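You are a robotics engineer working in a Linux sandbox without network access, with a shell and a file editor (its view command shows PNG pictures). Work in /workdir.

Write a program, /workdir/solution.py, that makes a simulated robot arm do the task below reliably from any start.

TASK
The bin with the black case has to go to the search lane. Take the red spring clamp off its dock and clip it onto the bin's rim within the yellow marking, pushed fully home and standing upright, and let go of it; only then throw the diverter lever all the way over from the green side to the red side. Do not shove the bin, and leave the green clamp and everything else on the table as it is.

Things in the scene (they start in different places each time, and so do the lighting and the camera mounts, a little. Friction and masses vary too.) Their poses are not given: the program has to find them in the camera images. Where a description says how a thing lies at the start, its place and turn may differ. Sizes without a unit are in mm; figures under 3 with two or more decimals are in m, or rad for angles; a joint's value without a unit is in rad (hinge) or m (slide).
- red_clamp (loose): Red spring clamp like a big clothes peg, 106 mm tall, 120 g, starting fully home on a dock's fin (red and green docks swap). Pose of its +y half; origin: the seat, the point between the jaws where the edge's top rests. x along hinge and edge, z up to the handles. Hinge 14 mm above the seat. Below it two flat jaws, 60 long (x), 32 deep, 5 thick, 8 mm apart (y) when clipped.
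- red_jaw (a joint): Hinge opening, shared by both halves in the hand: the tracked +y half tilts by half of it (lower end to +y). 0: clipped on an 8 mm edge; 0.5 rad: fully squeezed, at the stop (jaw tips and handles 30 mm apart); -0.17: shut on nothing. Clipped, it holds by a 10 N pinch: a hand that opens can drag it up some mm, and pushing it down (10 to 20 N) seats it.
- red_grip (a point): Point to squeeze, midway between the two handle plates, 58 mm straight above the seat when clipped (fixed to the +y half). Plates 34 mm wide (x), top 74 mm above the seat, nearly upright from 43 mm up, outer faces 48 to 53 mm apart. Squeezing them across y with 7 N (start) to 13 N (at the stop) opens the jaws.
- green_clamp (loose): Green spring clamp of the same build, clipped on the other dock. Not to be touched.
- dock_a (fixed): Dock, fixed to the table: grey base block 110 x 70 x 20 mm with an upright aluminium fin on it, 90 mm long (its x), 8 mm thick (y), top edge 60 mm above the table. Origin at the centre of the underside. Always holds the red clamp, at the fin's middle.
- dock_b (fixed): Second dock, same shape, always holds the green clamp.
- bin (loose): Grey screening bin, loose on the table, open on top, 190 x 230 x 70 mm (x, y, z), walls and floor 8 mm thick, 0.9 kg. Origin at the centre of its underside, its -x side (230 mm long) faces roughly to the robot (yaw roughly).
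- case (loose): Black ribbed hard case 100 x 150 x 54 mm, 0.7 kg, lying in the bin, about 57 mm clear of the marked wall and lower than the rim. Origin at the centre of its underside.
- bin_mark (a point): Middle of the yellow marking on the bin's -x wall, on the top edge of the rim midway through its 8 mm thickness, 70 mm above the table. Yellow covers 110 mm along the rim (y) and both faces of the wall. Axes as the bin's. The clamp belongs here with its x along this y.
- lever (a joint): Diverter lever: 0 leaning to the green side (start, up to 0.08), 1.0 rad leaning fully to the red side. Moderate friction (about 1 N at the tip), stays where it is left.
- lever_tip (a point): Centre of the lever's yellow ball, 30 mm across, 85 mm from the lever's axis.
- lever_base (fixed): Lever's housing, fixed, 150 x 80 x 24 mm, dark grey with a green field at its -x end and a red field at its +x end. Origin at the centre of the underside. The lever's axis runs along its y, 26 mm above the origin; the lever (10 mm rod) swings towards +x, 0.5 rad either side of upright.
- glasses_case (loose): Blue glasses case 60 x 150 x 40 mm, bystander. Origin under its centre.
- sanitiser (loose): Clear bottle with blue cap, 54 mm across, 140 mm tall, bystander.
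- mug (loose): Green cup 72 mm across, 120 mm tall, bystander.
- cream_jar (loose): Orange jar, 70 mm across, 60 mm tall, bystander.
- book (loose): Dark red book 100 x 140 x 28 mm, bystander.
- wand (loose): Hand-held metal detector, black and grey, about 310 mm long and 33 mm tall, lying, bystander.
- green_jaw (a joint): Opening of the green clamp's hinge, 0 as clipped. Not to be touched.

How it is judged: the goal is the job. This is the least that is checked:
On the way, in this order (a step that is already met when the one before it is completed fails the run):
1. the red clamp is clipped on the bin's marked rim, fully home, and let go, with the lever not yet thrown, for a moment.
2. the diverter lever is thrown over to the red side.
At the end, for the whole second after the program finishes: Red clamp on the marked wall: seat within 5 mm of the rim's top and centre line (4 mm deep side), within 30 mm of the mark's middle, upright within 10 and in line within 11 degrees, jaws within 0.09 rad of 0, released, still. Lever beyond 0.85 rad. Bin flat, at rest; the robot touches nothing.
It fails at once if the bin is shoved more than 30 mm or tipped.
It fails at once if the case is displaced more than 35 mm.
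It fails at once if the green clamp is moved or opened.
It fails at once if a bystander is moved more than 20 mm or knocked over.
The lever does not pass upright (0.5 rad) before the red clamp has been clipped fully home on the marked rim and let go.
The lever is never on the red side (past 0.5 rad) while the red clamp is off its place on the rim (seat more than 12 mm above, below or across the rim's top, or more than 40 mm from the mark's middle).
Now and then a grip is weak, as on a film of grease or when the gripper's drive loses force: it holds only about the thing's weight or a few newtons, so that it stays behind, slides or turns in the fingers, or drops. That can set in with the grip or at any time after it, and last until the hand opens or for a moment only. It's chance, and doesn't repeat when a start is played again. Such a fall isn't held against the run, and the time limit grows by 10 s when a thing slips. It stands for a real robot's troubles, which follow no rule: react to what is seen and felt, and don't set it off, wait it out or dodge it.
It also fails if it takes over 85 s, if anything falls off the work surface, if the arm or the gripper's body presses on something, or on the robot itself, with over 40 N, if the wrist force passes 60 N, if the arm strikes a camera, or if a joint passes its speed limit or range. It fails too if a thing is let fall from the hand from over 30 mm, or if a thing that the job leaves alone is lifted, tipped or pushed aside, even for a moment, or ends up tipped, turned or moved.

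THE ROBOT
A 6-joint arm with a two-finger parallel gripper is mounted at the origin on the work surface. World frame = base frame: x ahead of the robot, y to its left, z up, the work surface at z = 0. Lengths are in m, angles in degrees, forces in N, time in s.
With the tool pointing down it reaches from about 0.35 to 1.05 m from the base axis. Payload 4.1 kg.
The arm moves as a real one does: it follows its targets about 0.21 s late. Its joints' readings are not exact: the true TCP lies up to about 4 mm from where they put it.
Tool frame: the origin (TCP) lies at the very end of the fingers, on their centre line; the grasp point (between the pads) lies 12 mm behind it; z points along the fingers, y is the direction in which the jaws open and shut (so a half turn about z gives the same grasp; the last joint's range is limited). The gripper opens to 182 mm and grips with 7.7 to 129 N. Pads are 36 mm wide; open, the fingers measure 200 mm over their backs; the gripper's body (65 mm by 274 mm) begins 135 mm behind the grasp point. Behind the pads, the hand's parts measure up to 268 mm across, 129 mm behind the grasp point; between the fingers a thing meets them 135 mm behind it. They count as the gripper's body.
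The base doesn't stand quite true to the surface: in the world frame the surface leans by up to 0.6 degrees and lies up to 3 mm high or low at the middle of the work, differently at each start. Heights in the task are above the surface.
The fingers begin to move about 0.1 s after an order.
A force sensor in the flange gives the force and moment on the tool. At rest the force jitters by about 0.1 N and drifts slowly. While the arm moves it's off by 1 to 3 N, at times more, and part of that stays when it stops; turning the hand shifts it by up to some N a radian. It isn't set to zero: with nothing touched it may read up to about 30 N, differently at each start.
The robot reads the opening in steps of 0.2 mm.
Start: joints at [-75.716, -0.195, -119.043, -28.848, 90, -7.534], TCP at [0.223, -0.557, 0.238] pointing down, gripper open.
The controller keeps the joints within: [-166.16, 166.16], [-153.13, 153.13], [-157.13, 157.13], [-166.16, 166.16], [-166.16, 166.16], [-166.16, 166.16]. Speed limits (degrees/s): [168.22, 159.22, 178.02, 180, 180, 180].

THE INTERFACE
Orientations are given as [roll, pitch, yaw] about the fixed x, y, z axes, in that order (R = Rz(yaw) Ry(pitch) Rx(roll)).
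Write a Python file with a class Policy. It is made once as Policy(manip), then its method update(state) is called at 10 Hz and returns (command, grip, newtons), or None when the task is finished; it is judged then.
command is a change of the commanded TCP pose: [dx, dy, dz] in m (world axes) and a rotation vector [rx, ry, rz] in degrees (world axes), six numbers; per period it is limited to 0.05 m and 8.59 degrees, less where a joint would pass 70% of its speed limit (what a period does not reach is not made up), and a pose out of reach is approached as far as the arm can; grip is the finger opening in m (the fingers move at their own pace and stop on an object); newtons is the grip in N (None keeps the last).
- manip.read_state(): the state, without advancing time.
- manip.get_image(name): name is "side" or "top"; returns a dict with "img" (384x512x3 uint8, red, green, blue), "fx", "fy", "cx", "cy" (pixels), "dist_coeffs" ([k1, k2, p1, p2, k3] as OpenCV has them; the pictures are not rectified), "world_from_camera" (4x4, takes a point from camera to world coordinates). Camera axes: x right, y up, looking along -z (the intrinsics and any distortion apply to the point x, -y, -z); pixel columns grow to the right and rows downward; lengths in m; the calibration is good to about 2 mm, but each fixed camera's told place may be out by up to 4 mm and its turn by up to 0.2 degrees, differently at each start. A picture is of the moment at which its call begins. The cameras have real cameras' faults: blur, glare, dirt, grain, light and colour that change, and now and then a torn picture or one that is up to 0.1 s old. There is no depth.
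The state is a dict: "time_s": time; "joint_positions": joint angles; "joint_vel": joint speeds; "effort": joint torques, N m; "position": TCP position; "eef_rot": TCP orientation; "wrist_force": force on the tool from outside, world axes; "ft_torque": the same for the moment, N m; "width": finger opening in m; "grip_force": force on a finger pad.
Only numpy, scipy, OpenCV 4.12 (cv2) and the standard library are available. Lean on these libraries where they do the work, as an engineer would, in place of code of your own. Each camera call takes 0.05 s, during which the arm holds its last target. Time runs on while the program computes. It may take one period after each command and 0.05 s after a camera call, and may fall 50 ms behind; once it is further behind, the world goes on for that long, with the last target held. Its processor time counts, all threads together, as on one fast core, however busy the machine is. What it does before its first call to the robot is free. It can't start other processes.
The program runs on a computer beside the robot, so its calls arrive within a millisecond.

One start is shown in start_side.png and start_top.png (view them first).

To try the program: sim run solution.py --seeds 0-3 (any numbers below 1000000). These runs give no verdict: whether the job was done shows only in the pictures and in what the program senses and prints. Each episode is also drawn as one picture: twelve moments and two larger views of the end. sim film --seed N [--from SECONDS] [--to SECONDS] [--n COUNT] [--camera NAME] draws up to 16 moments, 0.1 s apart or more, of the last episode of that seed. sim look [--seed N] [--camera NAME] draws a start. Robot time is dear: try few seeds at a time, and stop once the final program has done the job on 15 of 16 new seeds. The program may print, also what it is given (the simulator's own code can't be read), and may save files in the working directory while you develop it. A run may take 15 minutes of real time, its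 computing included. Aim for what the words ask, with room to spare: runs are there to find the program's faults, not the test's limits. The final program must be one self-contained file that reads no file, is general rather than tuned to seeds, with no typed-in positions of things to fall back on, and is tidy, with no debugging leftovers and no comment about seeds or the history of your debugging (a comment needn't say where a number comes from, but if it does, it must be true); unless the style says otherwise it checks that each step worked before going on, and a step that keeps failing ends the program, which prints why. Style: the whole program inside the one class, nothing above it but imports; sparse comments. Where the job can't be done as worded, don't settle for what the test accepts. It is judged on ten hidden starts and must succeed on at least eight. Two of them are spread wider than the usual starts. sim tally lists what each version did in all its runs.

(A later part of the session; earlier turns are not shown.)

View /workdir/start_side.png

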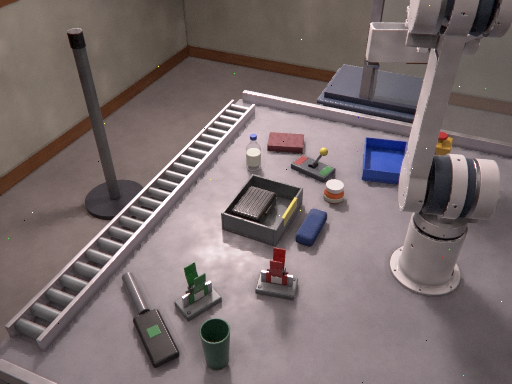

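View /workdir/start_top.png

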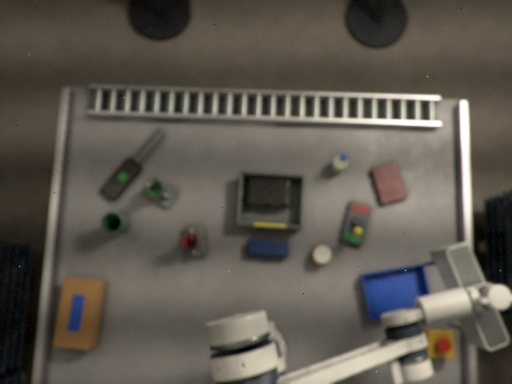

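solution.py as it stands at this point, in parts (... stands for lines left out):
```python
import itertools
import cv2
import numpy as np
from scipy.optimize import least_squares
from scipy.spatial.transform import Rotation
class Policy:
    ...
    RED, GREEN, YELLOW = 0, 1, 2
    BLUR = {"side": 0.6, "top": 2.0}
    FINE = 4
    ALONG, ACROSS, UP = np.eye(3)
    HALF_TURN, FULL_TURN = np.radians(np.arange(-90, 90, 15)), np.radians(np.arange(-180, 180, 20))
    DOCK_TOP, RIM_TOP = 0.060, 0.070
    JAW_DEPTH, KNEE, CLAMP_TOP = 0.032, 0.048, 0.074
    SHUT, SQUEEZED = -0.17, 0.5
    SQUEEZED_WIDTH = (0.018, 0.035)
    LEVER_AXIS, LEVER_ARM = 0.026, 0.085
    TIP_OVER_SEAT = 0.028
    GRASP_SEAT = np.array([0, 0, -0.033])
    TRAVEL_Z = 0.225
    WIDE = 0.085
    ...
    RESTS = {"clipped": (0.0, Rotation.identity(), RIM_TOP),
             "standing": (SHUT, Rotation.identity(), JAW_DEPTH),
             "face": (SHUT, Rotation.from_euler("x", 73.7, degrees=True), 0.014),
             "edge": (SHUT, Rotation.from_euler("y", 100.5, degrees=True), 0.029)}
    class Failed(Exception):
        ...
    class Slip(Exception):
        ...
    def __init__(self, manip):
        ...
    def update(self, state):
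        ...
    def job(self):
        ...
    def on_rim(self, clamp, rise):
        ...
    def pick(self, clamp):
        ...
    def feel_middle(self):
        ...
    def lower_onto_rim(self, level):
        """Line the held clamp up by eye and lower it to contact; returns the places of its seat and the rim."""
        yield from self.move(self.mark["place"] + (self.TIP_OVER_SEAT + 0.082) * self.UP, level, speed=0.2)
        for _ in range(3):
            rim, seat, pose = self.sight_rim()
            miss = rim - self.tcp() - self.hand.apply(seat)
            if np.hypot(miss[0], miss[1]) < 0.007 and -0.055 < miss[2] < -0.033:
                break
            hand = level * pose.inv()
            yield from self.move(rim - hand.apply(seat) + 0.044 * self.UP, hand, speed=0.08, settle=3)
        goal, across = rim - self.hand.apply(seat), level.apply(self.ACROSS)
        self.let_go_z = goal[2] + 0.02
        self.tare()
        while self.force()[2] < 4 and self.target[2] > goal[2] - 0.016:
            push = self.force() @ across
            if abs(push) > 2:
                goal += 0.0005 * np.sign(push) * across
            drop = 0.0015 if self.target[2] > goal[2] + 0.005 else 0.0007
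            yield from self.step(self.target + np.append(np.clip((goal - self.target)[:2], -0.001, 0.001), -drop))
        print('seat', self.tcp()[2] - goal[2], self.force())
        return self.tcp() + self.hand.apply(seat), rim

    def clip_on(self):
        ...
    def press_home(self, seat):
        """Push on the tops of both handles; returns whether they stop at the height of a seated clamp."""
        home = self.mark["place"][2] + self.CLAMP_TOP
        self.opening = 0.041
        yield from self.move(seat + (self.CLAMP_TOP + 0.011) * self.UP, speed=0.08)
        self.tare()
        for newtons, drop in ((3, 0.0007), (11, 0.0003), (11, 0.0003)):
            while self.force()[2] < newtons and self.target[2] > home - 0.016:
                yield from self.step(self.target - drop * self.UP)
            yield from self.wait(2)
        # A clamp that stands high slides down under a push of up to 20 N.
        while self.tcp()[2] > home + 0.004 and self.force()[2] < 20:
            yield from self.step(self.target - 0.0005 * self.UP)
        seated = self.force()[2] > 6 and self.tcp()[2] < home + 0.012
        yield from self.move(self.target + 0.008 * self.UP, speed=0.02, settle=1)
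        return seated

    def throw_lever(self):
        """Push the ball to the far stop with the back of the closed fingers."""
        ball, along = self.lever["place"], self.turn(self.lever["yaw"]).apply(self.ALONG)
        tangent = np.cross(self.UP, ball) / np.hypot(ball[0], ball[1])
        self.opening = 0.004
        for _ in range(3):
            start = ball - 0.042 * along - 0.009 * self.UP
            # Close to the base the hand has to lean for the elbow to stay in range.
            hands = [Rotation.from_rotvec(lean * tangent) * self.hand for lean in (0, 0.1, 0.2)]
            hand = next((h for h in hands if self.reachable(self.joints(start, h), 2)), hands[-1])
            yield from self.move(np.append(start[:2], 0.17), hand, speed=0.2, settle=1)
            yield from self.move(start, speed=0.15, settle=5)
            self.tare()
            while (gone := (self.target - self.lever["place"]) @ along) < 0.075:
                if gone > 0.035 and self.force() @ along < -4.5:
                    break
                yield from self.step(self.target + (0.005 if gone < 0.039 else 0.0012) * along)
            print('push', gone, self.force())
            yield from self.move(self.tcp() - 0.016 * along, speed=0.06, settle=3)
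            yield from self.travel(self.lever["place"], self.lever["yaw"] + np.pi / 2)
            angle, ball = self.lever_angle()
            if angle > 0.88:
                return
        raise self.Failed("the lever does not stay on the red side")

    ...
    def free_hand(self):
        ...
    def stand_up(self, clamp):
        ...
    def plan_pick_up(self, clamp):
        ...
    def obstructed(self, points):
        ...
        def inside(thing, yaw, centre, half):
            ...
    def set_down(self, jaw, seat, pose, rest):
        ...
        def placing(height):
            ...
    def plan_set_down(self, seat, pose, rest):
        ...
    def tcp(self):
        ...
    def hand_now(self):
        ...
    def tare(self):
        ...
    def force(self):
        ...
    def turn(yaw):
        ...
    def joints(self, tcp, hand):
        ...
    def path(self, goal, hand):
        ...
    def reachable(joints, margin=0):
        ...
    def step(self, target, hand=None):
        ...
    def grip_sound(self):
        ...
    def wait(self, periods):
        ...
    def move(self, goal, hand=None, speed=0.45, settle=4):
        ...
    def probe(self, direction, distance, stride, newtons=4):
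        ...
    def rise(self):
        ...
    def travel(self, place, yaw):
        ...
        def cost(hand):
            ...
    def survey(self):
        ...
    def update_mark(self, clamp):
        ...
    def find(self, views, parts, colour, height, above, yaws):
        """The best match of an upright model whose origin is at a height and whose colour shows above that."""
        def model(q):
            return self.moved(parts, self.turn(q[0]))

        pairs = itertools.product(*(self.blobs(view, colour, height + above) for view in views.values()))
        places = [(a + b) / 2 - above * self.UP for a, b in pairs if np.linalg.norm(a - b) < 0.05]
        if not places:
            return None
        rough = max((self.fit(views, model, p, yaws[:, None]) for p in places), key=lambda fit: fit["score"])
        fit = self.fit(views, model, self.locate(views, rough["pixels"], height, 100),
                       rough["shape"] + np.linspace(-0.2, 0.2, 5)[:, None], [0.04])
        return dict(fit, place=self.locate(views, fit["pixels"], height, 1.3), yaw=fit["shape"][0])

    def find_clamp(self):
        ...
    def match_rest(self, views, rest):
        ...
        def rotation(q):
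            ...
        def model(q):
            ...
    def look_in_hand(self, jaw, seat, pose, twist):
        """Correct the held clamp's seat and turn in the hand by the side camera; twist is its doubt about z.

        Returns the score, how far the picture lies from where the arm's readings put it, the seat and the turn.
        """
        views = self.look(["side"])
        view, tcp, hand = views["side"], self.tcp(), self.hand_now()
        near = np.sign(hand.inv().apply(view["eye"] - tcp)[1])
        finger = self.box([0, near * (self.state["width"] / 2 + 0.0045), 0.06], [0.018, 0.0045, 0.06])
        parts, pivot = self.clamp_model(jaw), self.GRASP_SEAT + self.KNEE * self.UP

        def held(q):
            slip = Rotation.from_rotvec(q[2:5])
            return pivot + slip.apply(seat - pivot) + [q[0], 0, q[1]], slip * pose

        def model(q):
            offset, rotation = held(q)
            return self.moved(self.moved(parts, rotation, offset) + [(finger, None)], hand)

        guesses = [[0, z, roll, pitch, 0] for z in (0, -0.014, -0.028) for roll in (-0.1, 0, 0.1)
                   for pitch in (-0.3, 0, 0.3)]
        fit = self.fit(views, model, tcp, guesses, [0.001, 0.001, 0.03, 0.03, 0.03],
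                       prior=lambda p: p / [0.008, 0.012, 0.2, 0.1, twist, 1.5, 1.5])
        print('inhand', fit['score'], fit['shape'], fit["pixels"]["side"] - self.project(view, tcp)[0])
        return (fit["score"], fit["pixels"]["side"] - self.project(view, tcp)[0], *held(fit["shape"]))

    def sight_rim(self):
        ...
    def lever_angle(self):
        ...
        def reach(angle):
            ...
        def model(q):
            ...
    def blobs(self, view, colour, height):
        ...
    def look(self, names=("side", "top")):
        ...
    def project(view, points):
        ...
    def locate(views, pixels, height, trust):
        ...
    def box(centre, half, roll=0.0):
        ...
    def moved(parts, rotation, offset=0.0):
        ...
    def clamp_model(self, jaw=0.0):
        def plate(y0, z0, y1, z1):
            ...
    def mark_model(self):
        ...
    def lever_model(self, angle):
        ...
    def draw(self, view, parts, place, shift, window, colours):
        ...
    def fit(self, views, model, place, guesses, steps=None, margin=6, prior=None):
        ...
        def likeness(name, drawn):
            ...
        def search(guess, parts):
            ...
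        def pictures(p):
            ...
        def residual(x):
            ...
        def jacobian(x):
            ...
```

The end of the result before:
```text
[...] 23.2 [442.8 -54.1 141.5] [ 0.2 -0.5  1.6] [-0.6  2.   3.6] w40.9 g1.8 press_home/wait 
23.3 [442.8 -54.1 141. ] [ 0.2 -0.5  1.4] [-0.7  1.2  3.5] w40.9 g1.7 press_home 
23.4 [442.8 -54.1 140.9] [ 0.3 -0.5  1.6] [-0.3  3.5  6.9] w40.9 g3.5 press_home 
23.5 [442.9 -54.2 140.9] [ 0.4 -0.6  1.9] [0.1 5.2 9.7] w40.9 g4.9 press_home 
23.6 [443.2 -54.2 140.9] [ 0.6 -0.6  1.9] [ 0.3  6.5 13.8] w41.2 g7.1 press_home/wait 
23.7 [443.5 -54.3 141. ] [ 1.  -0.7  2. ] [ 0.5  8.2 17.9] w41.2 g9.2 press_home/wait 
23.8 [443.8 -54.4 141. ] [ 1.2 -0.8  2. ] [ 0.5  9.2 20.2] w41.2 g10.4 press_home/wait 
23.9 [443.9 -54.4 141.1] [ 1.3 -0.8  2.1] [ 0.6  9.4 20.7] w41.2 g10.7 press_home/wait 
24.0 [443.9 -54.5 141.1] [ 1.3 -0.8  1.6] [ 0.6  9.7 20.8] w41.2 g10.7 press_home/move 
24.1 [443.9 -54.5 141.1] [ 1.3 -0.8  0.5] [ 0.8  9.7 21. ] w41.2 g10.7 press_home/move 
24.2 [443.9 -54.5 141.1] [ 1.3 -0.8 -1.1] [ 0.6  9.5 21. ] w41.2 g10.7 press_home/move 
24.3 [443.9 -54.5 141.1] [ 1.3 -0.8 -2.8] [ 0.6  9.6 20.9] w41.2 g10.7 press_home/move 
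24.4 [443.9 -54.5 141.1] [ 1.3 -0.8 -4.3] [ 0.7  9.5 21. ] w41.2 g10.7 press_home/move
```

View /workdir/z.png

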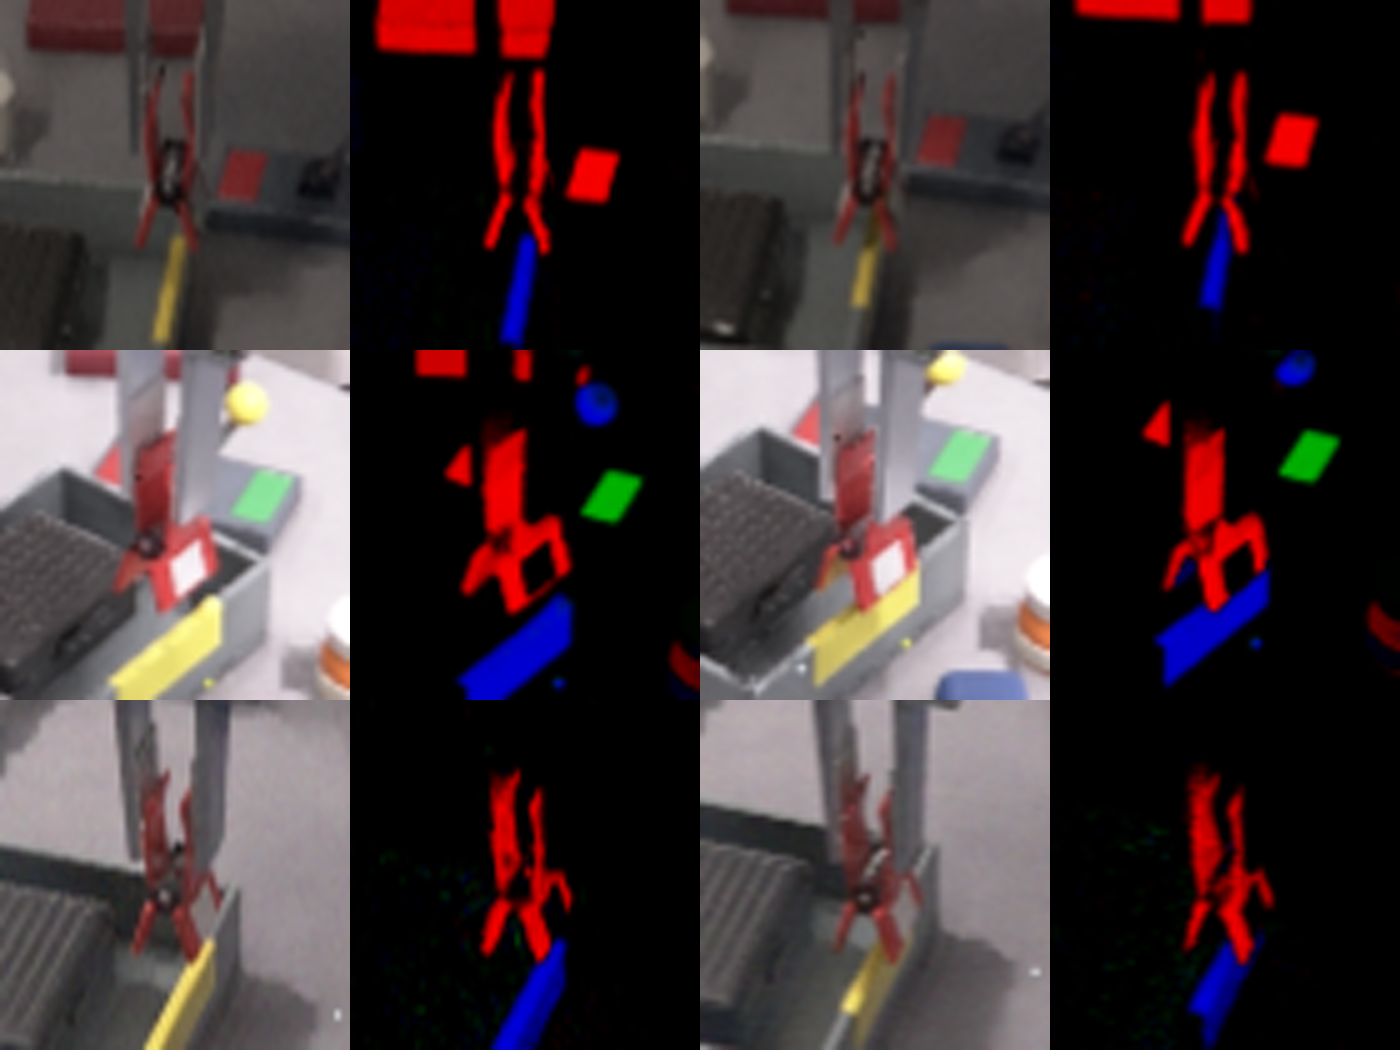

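```bash
cd /workdir; python3 - <<'E'
import re
s=open('solution.py').read()
def R(a,b,n=1):
    global s
    assert s.count(a)==n,a
    s=s.replace(a,b)
R('self.locate(views, fit["pixels"], height, 1.3), yaw','self.locate(views, fit["pixels"], height, 2.5), yaw')
R("goal[2] - 0.016","goal[2] - 0.018");R("home - 0.016","home - 0.018")
R("[0.008, 0.012, 0.2, 0.1, twist","[0.006, 0.010, 0.2, 0.1, twist")
R("(0.005 if gone < 0.039 else 0.0012)","(0.005 if gone < 0.036 else 0.0007)")
R("if gone > 0.035 and","if gone > 0.03 and")
R("            yield from self.move(self.tcp() - 0.016 * along","            yield from self.step(self.target - 0.004 * along)\n            yield from self.move(self.tcp() - 0.016 * along")
s=re.sub(r"^ *print\((\[|')[^\n]*\n","",s,flags=re.M)
open('solution.py','w').write(s)
E
cat solution.py; awk 'length>120{print FILENAME": "FNR}' solution.py
```

```text
import itertools

import cv2
import numpy as np
from scipy.optimize import least_squares
from scipy.spatial.transform import Rotation


class Policy:
    """Clips the red clamp onto the bin's marked rim, then throws the lever.

    The job is a generator that yields one command per period. A hand orientation has x along the
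    pads' width, y along the fingers' travel and z from the fingertips towards the wrist.
    """

    RED, GREEN, YELLOW = 0, 1, 2
    BLUR = {"side": 0.6, "top": 2.0}
    FINE = 4
    ALONG, ACROSS, UP = np.eye(3)
    HALF_TURN, FULL_TURN = np.radians(np.arange(-90, 90, 15)), np.radians(np.arange(-180, 180, 20))
    DOCK_TOP, RIM_TOP = 0.060, 0.070
    JAW_DEPTH, KNEE, CLAMP_TOP = 0.032, 0.048, 0.074
    SHUT, SQUEEZED = -0.17, 0.5
    SQUEEZED_WIDTH = (0.018, 0.035)
    LEVER_AXIS, LEVER_ARM = 0.026, 0.085
    TIP_OVER_SEAT = 0.028
    GRASP_SEAT = np.array([0, 0, -0.033])
    TRAVEL_Z = 0.225
    WIDE = 0.085
    # The ways the clamp can rest: its jaw angle, its attitude and the height of its seat.
    RESTS = {"clipped": (0.0, Rotation.identity(), RIM_TOP),
             "standing": (SHUT, Rotation.identity(), JAW_DEPTH),
             "face": (SHUT, Rotation.from_euler("x", 73.7, degrees=True), 0.014),
             "edge": (SHUT, Rotation.from_euler("y", 100.5, degrees=True), 0.029)}

    class Failed(Exception):
        pass

    class Slip(Exception):
        pass

    def __init__(self, manip):
        cv2.setNumThreads(1)
        self.manip = manip
        self.opening, self.newtons = self.WIDE, 20
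        self.bias = {"side": np.zeros(2), "top": np.zeros(2)}
        self.clear = {"side": 1.0, "top": 1.0}
        self.holding = None
        self.steps = self.job()

    def update(self, state):
        self.state = state
        try:
            return next(self.steps), self.opening, self.newtons
        except self.Failed as reason:
            print(f"giving up: {reason}")
        except StopIteration:
            print("done: the clamp is on the marked rim and the lever is thrown")
        return None

    # ---- the job ----

    def job(self):
        self.target, self.hand = self.tcp(), self.hand_now()
        clamp = self.survey()
        for _ in range(6):
            pressed = False
            try:
                if clamp["rest"] in ("face", "edge"):
                    yield from self.stand_up(clamp)
                elif self.on_rim(clamp, 0.03):
                    yield from self.travel(clamp["place"], clamp["yaw"])
                    pressed = yield from self.press_home(clamp["place"])
                else:
                    yield from self.pick(clamp)
                    seat = yield from self.clip_on()
                    pressed = yield from self.press_home(seat)
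            except self.Slip as reason:
                print(f"{self.state['time_s']:.1f} s: {reason}")
                yield from self.free_hand()
            # Above the lever the arm hides neither the bin nor the docks.
            yield from self.travel(self.lever["place"], self.lever["yaw"] + np.pi / 2)
            clamp = self.find_clamp()
            if pressed and self.on_rim(clamp, 0.012):
                yield from self.throw_lever()
                return
            self.update_mark(clamp)
        raise self.Failed("the clamp is still not home on the rim")

    def on_rim(self, clamp, rise):
        along, across, height = self.turn(-self.mark["yaw"]).apply(clamp["place"] - self.mark["place"])
        return (clamp["rest"] == "clipped" and abs(along) < 0.024 and abs(across) < 0.009 and -0.02 < height < rise
                and clamp["lean"] < 0.2 and abs(np.sin(clamp["yaw"] - self.mark["yaw"])) < 0.18)

    def pick(self, clamp):
        self.opening, self.newtons = self.WIDE, 20
        yield from self.travel(clamp["place"], clamp["yaw"])
        up = clamp["rotation"].apply(self.UP) if clamp["lean"] > 0.15 else self.UP
        grasp = clamp["place"] + self.TIP_OVER_SEAT * up
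        if clamp["lean"] > 0.15:
            yield from self.move(grasp + 0.07 * up, Rotation.align_vectors(up, self.UP)[0] * self.hand, 0.15, 2)
        # The joints stick on reversal, so the hand goes deeper first and is already rising when it squeezes.
        yield from self.move(grasp - 0.010 * up, speed=0.18)
        offset = 0 if clamp["rest"] == "standing" else (yield from self.feel_middle())
        yield from self.move(grasp + offset, speed=0.03, settle=4)
        self.tare()
        self.opening = 0.074 if clamp["rest"] == "standing" else 0.058
        yield from self.wait(1)
        # Squeezing lifts the handles' knees, so the hand rises with them.
        while self.opening > 0.027:
            self.opening -= 0.0025
            rise = np.clip(0.0007 + 0.00008 * self.force()[2], 0.0003, 0.003) if self.opening < 0.055 else 0
            yield from self.step(self.target + rise * up)
        self.opening = 0.0
        yield from self.wait(2)
        self.newtons = 40
        yield from self.wait(2)
        self.holding = self.SQUEEZED_WIDTH
        self.let_go_z = self.tcp()[2] + (0.005 if clamp["rest"] == "standing" else 0.015)
        yield from self.move(self.target + 0.04 * up, speed=0.1, settle=0)

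    def feel_middle(self):
        """Close until one finger meets a handle; returns the shift that centres the hand."""
        self.tare()
        across, offset = self.hand.apply(self.ACROSS), 0
        for self.opening in np.arange(0.076, 0.048, -0.002):
            yield from self.wait(1)
            push = self.force() @ across
            if abs(push) > 1.5:
                offset = np.sign(push) * max(self.state["width"] - 0.052, 0) / 2 * across
                break
        self.opening = self.state["width"] + 0.008
        yield from self.wait(2)
        return offset

    def lower_onto_rim(self, level):
        """Line the held clamp up by eye and lower it to contact; returns the places of its seat and the rim."""
        yield from self.move(self.mark["place"] + (self.TIP_OVER_SEAT + 0.082) * self.UP, level, speed=0.2)
        for _ in range(3):
            rim, seat, pose = self.sight_rim()
            miss = rim - self.tcp() - self.hand.apply(seat)
            if np.hypot(miss[0], miss[1]) < 0.007 and -0.055 < miss[2] < -0.033:
                break
            hand = level * pose.inv()
            yield from self.move(rim - hand.apply(seat) + 0.044 * self.UP, hand, speed=0.08, settle=3)
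        goal, across = rim - self.hand.apply(seat), level.apply(self.ACROSS)
        self.let_go_z = goal[2] + 0.02
        self.tare()
        while self.force()[2] < 4 and self.target[2] > goal[2] - 0.018:
            push = self.force() @ across
            if abs(push) > 2:
                goal += 0.0005 * np.sign(push) * across
            drop = 0.0015 if self.target[2] > goal[2] + 0.005 else 0.0007
            yield from self.step(self.target + np.append(np.clip((goal - self.target)[:2], -0.001, 0.001), -drop))
        return self.tcp() + self.hand.apply(seat), rim

    def clip_on(self):
        """Carry the squeezed clamp to the mark, seat it and let go; returns where its seat is."""
        yield from self.travel(self.mark["place"], self.mark["yaw"])
        level = self.hand
        for _ in range(2):
            seat, rim = yield from self.lower_onto_rim(level)
            if seat[2] < rim[2] + 0.018:
                break
        else:
            raise self.Slip("the jaws keep meeting the rim's top")
        self.holding, self.newtons = None, 20
        # Opening lowers the knees, so the hand sinks with them.
        for self.opening in np.arange(0.033, 0.052, 0.002):
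            yield from self.step(self.target - np.clip(0.0001 * (6 - self.force()[2]), 0, 0.0008) * self.UP)
        self.opening = self.WIDE
        yield from self.wait(4)
        seat[2] = max(seat[2], rim[2] - 0.003)
        yield from self.move(seat + (self.CLAMP_TOP + 0.03) * self.UP, level, speed=0.15, settle=3)
        return seat

    def press_home(self, seat):
        """Push on the tops of both handles; returns whether they stop at the height of a seated clamp."""
        home = self.mark["place"][2] + self.CLAMP_TOP
        self.opening = 0.041
        yield from self.move(seat + (self.CLAMP_TOP + 0.011) * self.UP, speed=0.08)
        self.tare()
        for newtons, drop in ((3, 0.0007), (11, 0.0003), (11, 0.0003)):
            while self.force()[2] < newtons and self.target[2] > home - 0.018:
                yield from self.step(self.target - drop * self.UP)
            yield from self.wait(2)
        # A clamp that stands high slides down under a push of up to 20 N.
        while self.tcp()[2] > home + 0.004 and self.force()[2] < 20:
            yield from self.step(self.target - 0.0005 * self.UP)
        seated = self.force()[2] > 6 and self.tcp()[2] < home + 0.012
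        yield from self.move(self.target + 0.008 * self.UP, speed=0.02, settle=1)
        return seated

    def throw_lever(self):
        """Push the ball to the far stop with the back of the closed fingers."""
        ball, along = self.lever["place"], self.turn(self.lever["yaw"]).apply(self.ALONG)
        tangent = np.cross(self.UP, ball) / np.hypot(ball[0], ball[1])
        self.opening = 0.004
        for _ in range(3):
            start = ball - 0.042 * along - 0.009 * self.UP
            # Close to the base the hand has to lean for the elbow to stay in range.
            hands = [Rotation.from_rotvec(lean * tangent) * self.hand for lean in (0, 0.1, 0.2)]
            hand = next((h for h in hands if self.reachable(self.joints(start, h), 2)), hands[-1])
            yield from self.move(np.append(start[:2], 0.17), hand, speed=0.2, settle=1)
            yield from self.move(start, speed=0.15, settle=5)
            self.tare()
            while (gone := (self.target - self.lever["place"]) @ along) < 0.075:
                if gone > 0.03 and self.force() @ along < -4.5:
                    break
                yield from self.step(self.target + (0.005 if gone < 0.036 else 0.0007) * along)
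            yield from self.step(self.target - 0.004 * along)
            yield from self.move(self.tcp() - 0.016 * along, speed=0.06, settle=3)
            yield from self.travel(self.lever["place"], self.lever["yaw"] + np.pi / 2)
            angle, ball = self.lever_angle()
            if angle > 0.88:
                return
        raise self.Failed("the lever does not stay on the red side")

    # ---- recovery ----

    def free_hand(self):
        """After a slip: let go of the clamp if it sits on something, else stand it on the table first."""
        self.holding = None
        if self.state["width"] > self.SQUEEZED_WIDTH[0] and self.tcp()[2] > self.let_go_z:
            yield from self.rise()
            yield from self.wait(2)
            if self.state["width"] > self.SQUEEZED_WIDTH[0]:
                jaw = np.interp(self.state["width"], [0.031, 0.048, 0.063], [self.SQUEEZED, 0.16, self.SHUT])
                yield from self.set_down(jaw, self.GRASP_SEAT, Rotation.identity(), "standing")
        self.opening, self.newtons = self.WIDE, 20
        yield from self.wait(5)

    def stand_up(self, clamp):
        """Take a fallen clamp by its handles and stand it on its jaws."""
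        hand, grasp, above, self.opening = self.plan_pick_up(clamp)
        up, (closed, jaw) = hand.apply(self.UP), (0.028, self.SHUT) if clamp["rest"] == "face" else (0.047, 0.16)
        self.newtons = 40
        yield from self.move(above, hand, settle=1)
        yield from self.move(grasp + 0.04 * up, speed=0.2)
        if (yield from self.probe(-up, 0.04, 0.002, 3)):
            yield from self.move(self.tcp() + 0.002 * up)
        yield from self.wait(2)
        for self.opening in np.linspace(self.opening, closed, 8):
            yield from self.wait(1)
        yield from self.wait(3)
        seat = hand.inv().apply(clamp["place"] - self.tcp())
        self.holding, self.let_go_z = (0.031, self.WIDE), np.inf
        yield from self.move(self.target + 0.01 * self.UP, speed=0.03, settle=0)
        yield from self.rise()
        pose = hand.inv() * clamp["rotation"]
        # If standing it would lay the hand almost flat, it is first moved to where a better grip is in reach.
        yield from self.set_down(jaw, seat, pose, "standing" if pose.apply(self.UP)[2] > 0.33 else clamp["rest"])

    def plan_pick_up(self, clamp):
        """The hand's turn, its places at and above the fallen clamp, and its opening."""
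        rotation = clamp["rotation"]
        if clamp["rest"] == "face":
            top = np.sign(rotation.apply(self.ACROSS)[2])
            axis, point, openings = self.ALONG, [0, top * 0.027, 0.052], (0.056, 0.044)
        else:
            axis, point, openings = self.ACROSS, [0, 0, 0.052], (self.WIDE, 0.074)
        axis, outward = rotation.apply(axis), rotation.apply(self.UP) * [1, 1, 0]
        outward /= np.linalg.norm(outward)
        options = []
        # The more the hand leans towards the handles now, the less it leans when the clamp stands.
        for lean, skew, sign, opening in itertools.product((0.55, 0.4, 0.25, 0.1, -0.05, -0.2), (0, 0.12, -0.12, 0.25, -0.25),
                                                           (1, -1), openings):
            up = np.cos(lean) * self.UP + np.sin(lean) * outward
            hand = Rotation.align_vectors([sign * axis, up], [self.ACROSS, self.UP], [np.inf, 1])[0]
            hand = hand * Rotation.from_rotvec(skew * self.ALONG)
            fingers = hand.apply(list(itertools.product((-0.019, 0, 0.019), np.outer((-1, 1), opening / 2 + np.array(
                [0, 0.005, 0.011])).ravel(), (0, 0.02, 0.04, 0.06))))
            up = hand.apply(self.UP)
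            grasp = clamp["place"] + rotation.apply(point) - 0.014 * up
            grasp += up * max(0.006 - grasp[2] - fingers[:, 2].min(), 0)
            cost = (0.2 * self.obstructed(grasp + fingers) - lean + 2 * abs(skew) - 20 * opening
                    + 0.02 * (hand * self.hand.inv()).magnitude())
            options.append((cost, hand, grasp, grasp + up * (self.TRAVEL_Z - grasp[2]) / up[2], opening))
        for _, hand, grasp, above, opening in sorted(options, key=lambda option: option[0]):
            if self.reachable(self.joints(grasp, hand)) and self.reachable(self.path(above, hand)):
                return hand, grasp, above, opening
        raise self.Failed("the fallen clamp is out of reach")

    def obstructed(self, points):
        """How many of the points lie in the bin's walls, the case or the red clamp's dock."""
        def inside(thing, yaw, centre, half):
            return np.all(np.abs(self.turn(-yaw).apply(points - thing["place"]) - centre) < half, axis=1)

        inward = self.mark["yaw"] + np.pi / 2 * np.sign(self.turn(self.mark["yaw"]).apply(self.ACROSS)[0])
        walls = (inside(self.mark, inward, [0.091, 0, -0.035], [0.095, 0.115, 0.037])
                 & ~inside(self.mark, inward, [0.091, 0, 0], [0.087, 0.107, 0.062]))
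        return np.sum(walls | inside(self.mark, inward, [0.111, 0, -0.035], [0.05, 0.075, 0.027])
< truncated lines 293-497 >
...            self.mark = mark

    def find(self, views, parts, colour, height, above, yaws):
        """The best match of an upright model whose origin is at a height and whose colour shows above that."""
        def model(q):
            return self.moved(parts, self.turn(q[0]))

        pairs = itertools.product(*(self.blobs(view, colour, height + above) for view in views.values()))
        places = [(a + b) / 2 - above * self.UP for a, b in pairs if np.linalg.norm(a - b) < 0.05]
        if not places:
            return None
        rough = max((self.fit(views, model, p, yaws[:, None]) for p in places), key=lambda fit: fit["score"])
        fit = self.fit(views, model, self.locate(views, rough["pixels"], height, 100),
                       rough["shape"] + np.linspace(-0.2, 0.2, 5)[:, None], [0.04])
        return dict(fit, place=self.locate(views, fit["pixels"], height, 2.5), yaw=fit["shape"][0])

    def find_clamp(self):
        """Find the clamp wherever it is: clipped on an edge, standing on its jaws, or fallen."""
        for _ in range(3):
            views = self.views = self.look()
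            matches = [match for rest in self.RESTS if (match := self.match_rest(views, rest))]
            best = max(matches, key=lambda match: match["score"], default=None)
            if best and best["score"] > 0.6:
                return best
        raise self.Failed("cannot find the red clamp")

    def match_rest(self, views, rest):
        """The best match of the clamp near one way of resting."""
        jaw, attitude, height = self.RESTS[rest]
        parts, middle = self.clamp_model(jaw), 0.025 * self.UP

        def rotation(q):
            return self.turn(q[0]) * Rotation.from_rotvec([q[1], q[2], 0]) * attitude

        def model(q):
            return self.moved(parts, rotation(q), -rotation(q).apply(middle))

        level = height + attitude.apply(middle)[2]
        guesses = [[yaw, 0, 0] for yaw in (self.FULL_TURN if rest in ("face", "edge") else self.HALF_TURN)]
        rough = [self.fit(views, model, p, guesses, margin=10) for p in self.blobs(views["top"], self.RED, level)]
        if not rough:
            return None
        rough = max(rough, key=lambda fit: fit["score"])
        fit = self.fit(views, model, self.locate(views, rough["pixels"], level, 0.2), [rough["shape"]], [0.04] * 3,
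                       margin=10, prior=lambda p: p[1:3] / 0.1)
        shape, place = fit["shape"].copy(), self.locate(views, fit["pixels"], level, 0.1)
        score, lean = fit["score"], np.hypot(*shape[1:])
        if rest != "clipped" and abs(place[2] - level) < 0.008 and lean < 0.12:
            shape[1:], place = 0, self.locate(views, fit["pixels"], level, 1.3)
        if (rest == "standing" and place[2] > level + 0.014) or (rest == "clipped" and place[2] < level - 0.024):
            score /= 2
        return dict(rest=rest, score=score, lean=lean, yaw=shape[0], rotation=rotation(shape),
                    place=place - rotation(shape).apply(middle))

    def look_in_hand(self, jaw, seat, pose, twist):
        """Correct the held clamp's seat and turn in the hand by the side camera; twist is its doubt about z.

        Returns the score, how far the picture lies from where the arm's readings put it, the seat and the turn.
        """
        views = self.look(["side"])
        view, tcp, hand = views["side"], self.tcp(), self.hand_now()
        near = np.sign(hand.inv().apply(view["eye"] - tcp)[1])
        finger = self.box([0, near * (self.state["width"] / 2 + 0.0045), 0.06], [0.018, 0.0045, 0.06])
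        parts, pivot = self.clamp_model(jaw), self.GRASP_SEAT + self.KNEE * self.UP

        def held(q):
            slip = Rotation.from_rotvec(q[2:5])
            return pivot + slip.apply(seat - pivot) + [q[0], 0, q[1]], slip * pose

        def model(q):
            offset, rotation = held(q)
            return self.moved(self.moved(parts, rotation, offset) + [(finger, None)], hand)

        guesses = [[0, z, roll, pitch, 0] for z in (0, -0.014, -0.028) for roll in (-0.1, 0, 0.1)
                   for pitch in (-0.3, 0, 0.3)]
        fit = self.fit(views, model, tcp, guesses, [0.001, 0.001, 0.03, 0.03, 0.03],
                       prior=lambda p: p / [0.006, 0.010, 0.2, 0.1, twist, 1.5, 1.5])
        return (fit["score"], fit["pixels"]["side"] - self.project(view, tcp)[0], *held(fit["shape"]))

    def sight_rim(self):
        """Returns the mark's place as the arm reckons it, and the squeezed clamp's seat and turn in the hand."""
        score, shift, seat, pose = self.look_in_hand(self.SQUEEZED, self.GRASP_SEAT, Rotation.identity(), 0.005)
        if score < 0.55:
            raise self.Slip("the clamp does not show in the hand as it should")
        rim, across = self.mark["place"], self.turn(self.mark["yaw"]).apply(self.ACROSS)
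        seen = self.locate(self.views, {"side": self.mark["pixels"]["side"] - shift}, rim[2], 100)
        return rim + (seen - rim) @ across * across, seat, pose

    def lever_angle(self):
        """The lever's angle as the side camera shows it, and where its ball then is."""
        views, turn = self.look(["side"]), self.turn(self.lever["yaw"])

        def reach(angle):
            return turn.apply(self.LEVER_ARM * np.array([np.sin(angle - 0.5), 0, np.cos(angle - 0.5)]))

        def model(q):
            return self.moved(self.lever_model(q[0])[:2], turn, reach(q[0]))

        axis = self.lever["place"] - reach(0.04)
        angle = self.fit(views, model, axis, np.linspace(0, 1, 11)[:, None], [0.02], margin=3)["shape"][0]
        return angle, axis + reach(angle)

    def blobs(self, view, colour, height):
        """The places in reach, at a height, in line with the patches of a colour in a picture."""
        name = view["name"]
        mask = cv2.GaussianBlur(view["maps"][..., colour], (0, 0), 1.0) > {"side": 0.25, "top": 0.15}[name]
        _, _, stats, middles = cv2.connectedComponentsWithStats(mask.astype(np.uint8))
        points = [self.locate({name: view}, {name: middle}, height, 100)
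                  for middle, area in zip(middles[1:], stats[1:, cv2.CC_STAT_AREA]) if 12 <= area <= 1500]
        return [p for p in points if p[0] > 0.15 and 0.25 < np.hypot(p[0], p[1]) < 1.1]

    # ---- cameras ----

    def look(self, names=("side", "top")):
        """Per camera: its calibration and maps of how red, green and yellow each pixel is."""
        views = {}
        for name in names:
            shots = [self.manip.get_image(name) for _ in range(3)]
            rgb = np.median([s["img"] for s in shots], axis=0).astype(np.float32)
            grey = np.median(rgb[120:300:3, 130:380:3].reshape(-1, 3), axis=0) + 1
            r, g, b = cv2.split(rgb * (grey.mean() / grey))
            light = (r + g + b) / 3 + 0.25 * grey.mean()
            maps = np.dstack([r - g - np.maximum(g - b, 0.5 * (b - g)), g - np.maximum(r, b),
                              g - b - 0.6 * np.abs(r - g)]) / light[..., None]
            maps = np.tanh(np.maximum(maps - 0.03, 0) / 0.4)
            # Where one colour shows, it may be hiding another.
            weight = np.ones_like(maps)
            weight[..., self.RED] = self.clear[name] * (maps[..., self.GREEN] < 0.25)
            weight[..., self.YELLOW] = maps[..., :2].max(axis=2) < 0.45
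            shot, (du, dv) = shots[0], self.bias[name]
            pose = np.asarray(shot["world_from_camera"])
            views[name] = dict(
                name=name, rgb=rgb, maps=maps * weight, weight=weight, eye=pose[:3, 3],
                axes=pose[:3, :3] * [1, -1, -1], dist=np.asarray(shot["dist_coeffs"], float),
                K=np.array([[shot["fx"], 0, shot["cx"] + du], [0, shot["fy"], shot["cy"] + dv], [0, 0, 1]]))
        return views

    @staticmethod
    def project(view, points):
        local = (np.reshape(points, (-1, 3)) - view["eye"]) @ view["axes"]
        return cv2.projectPoints(local, np.zeros(3), np.zeros(3), view["K"], view["dist"])[0][:, 0]

    @staticmethod
    def locate(views, pixels, height, trust):
        """The point nearest to the pixels' rays and, with the weight trust, to the expected height."""
        rows, sides = [[[0, 0, trust]]], [[trust * height]]
        for name, pixel in pixels.items():
            view = views[name]
            flat = cv2.undistortPoints(np.reshape(pixel, (1, 1, 2)).astype(float), view["K"], view["dist"])
            ray = view["axes"] @ np.append(flat.ravel(), 1)
            across = np.eye(3) - np.outer(ray, ray) / (ray @ ray)
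            rows.append(across)
            sides.append(across @ view["eye"])
        return np.linalg.lstsq(np.vstack(rows), np.concatenate(sides), rcond=None)[0]

    # ---- models: lists of (corners of a convex part, its colour or None) ----

    @staticmethod
    def box(centre, half, roll=0.0):
        corners = np.array(list(itertools.product((-1, 1), repeat=3))) * half
        return Rotation.from_rotvec([roll, 0, 0]).apply(corners) + centre

    @staticmethod
    def moved(parts, rotation, offset=0.0):
        matrix = rotation.as_matrix().T
        return [(corners @ matrix + offset, colour) for corners, colour in parts]

    def clamp_model(self, jaw=0.0):
        def plate(y0, z0, y1, z1):
            return self.box([0, (y0 + y1) / 2, (z0 + z1) / 2], [0.017, 0.0015, np.hypot(y1 - y0, z1 - z0) / 2],
                            -np.arctan2(y1 - y0, z1 - z0))

        hinge, tilt = 0.014 * self.UP, Rotation.from_rotvec([jaw / 2, 0, 0])
        half = self.moved([(self.box([0, 0.0065, -0.015], [0.030, 0.0025, 0.017]), self.RED),
                           (self.box([0, 0.0093, -0.016], [0.015, 0.0003, 0.014]), None),
                           (plate(0.008, 0.011, 0.0225, 0.043), self.RED),
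                           (plate(0.0225, 0.043, 0.025, 0.074), self.RED)], tilt, hinge - tilt.apply(hinge))
        return half + self.moved(half, self.turn(np.pi)) + [(self.box(hinge, [0.023, 0.005, 0.005]), None)]

    def mark_model(self):
        return [(self.box([0, 0, -0.017], [0.055, 0.0045, 0.0175]), self.YELLOW)]

    def lever_model(self, angle):
        """The origin is the ball's centre."""
        axis = -self.LEVER_ARM * np.array([np.sin(angle - 0.5), 0, np.cos(angle - 0.5)])
        grid = np.array([p for p in itertools.product((-1, -0.4, 0.4, 1), repeat=3) if 1 in np.abs(p)])
        field = [0.014, 0.029, 0.0003]
        return [(0.0155 * grid / np.linalg.norm(grid, axis=1, keepdims=True), self.YELLOW),
                (self.box(axis + [-0.054, 0, -0.002], field), self.GREEN),
                (self.box(axis + [0.054, 0, -0.002], field), self.RED)]

    # ---- model fitting ----

    def draw(self, view, parts, place, shift, window, colours):
        low, (width, height) = window[0], window[1] - window[0]
        points = np.vstack([corners for corners, _ in parts]) + place
        pixels = (self.project(view, points) + shift - low + 0.5) * self.FINE - 0.5
        outlines = np.split(np.round(pixels * 16).astype(np.int32), np.cumsum([len(c) for c, _ in parts])[:-1])
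        depth = [np.linalg.norm(corners.mean(0) + place - view["eye"]) for corners, _ in parts]
        canvas = np.zeros((height * self.FINE, width * self.FINE, len(colours)), np.uint8)
        for i in np.argsort(depth)[::-1]:
            cv2.fillConvexPoly(canvas, cv2.convexHull(outlines[i]), [255 * (parts[i][1] == c) for c in colours], shift=4)
        small = cv2.resize(canvas, (width, height), interpolation=cv2.INTER_AREA).astype(np.float32) / 255
        return cv2.GaussianBlur(small, (0, 0), self.BLUR[view["name"]]).reshape(height, width, -1)

    def fit(self, views, model, place, guesses, steps=None, margin=6, prior=None):
        """Match model(shape), set at a place and free to shift in each picture, to the colour maps.

        The best of the guessed shapes is taken, and refined if steps for its parameters are given.
        """
        trials = [model(guess) for guess in guesses]
        colours = sorted({colour for _, colour in trials[0] if colour is not None})
        extent = np.vstack([c for parts in trials for c, colour in parts if colour is not None]) + place
        windows, seen, weight = {}, {}, {}
        for name, view in views.items():
            pixels, size = self.project(view, extent), np.array(view["maps"].shape[1::-1])
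            low = np.clip(pixels.min(0) - margin, 0, size - 12).astype(int)
            high = np.clip(pixels.max(0) + margin, low + 12, size).astype(int)
            windows[name] = low, high
            crop = np.s_[low[1]:high[1], low[0]:high[0], colours]
            seen[name], weight[name] = np.ascontiguousarray(view["maps"][crop]), view["weight"][crop]

        def likeness(name, drawn):
            power = (drawn * drawn).sum((0, 1)) * (seen[name] * seen[name]).sum((0, 1))
            return np.mean((drawn * seen[name]).sum((0, 1)) / np.sqrt(power + 1e-6))

        def search(guess, parts):
            scores, start = [], list(guess)
            for name, view in views.items():
                drawn = self.draw(view, parts, place, 0, windows[name], colours)
                padded = cv2.copyMakeBorder(seen[name], *[margin] * 4, cv2.BORDER_CONSTANT)
                shift = np.array(cv2.minMaxLoc(cv2.matchTemplate(padded, drawn, cv2.TM_CCORR))[3]) - margin
                scores.append(likeness(name, np.roll(drawn, shift, (1, 0)) * weight[name]))
                start.extend(shift)
            return np.mean(scores), np.array(start, float)

        def pictures(p):
            parts = model(p[:count])
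            return {name: self.draw(views[name], parts, place, shift, windows[name], colours) * weight[name]
                    for name, shift in zip(views, p[count:].reshape(-1, 2))}

        def residual(x):
            errors = [[] if prior is None else prior(best + x * scale)]
            for name, drawn in pictures(best + x * scale).items():
                gain = (drawn * seen[name]).sum((0, 1)) / ((drawn * drawn).sum((0, 1)) + 1e-6)
                errors.append((gain * drawn - seen[name]).ravel())
            return np.concatenate(errors).astype(float)

        def jacobian(x):
            return np.column_stack([(residual(x + e) - residual(x - e)) / 2 for e in np.eye(len(x))])

        count = len(guesses[0])
        score, best = max(map(search, guesses, trials), key=lambda found: found[0])
        if steps is not None:
            scale = np.append(steps, [0.4] * 2 * len(views))
            best = best + scale * least_squares(residual, np.zeros(len(best)), jacobian, max_nfev=10, ftol=2e-3).x
            score = np.mean([likeness(name, drawn) for name, drawn in pictures(best).items()])
        pixels = {name: self.project(views[name], place)[0] + shift
                  for name, shift in zip(views, best[count:].reshape(-1, 2))}
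        return dict(score=score, shape=best[:count], pixels=pixels)
solution.py: 266
solution.py: 393
solution.py: 698
```

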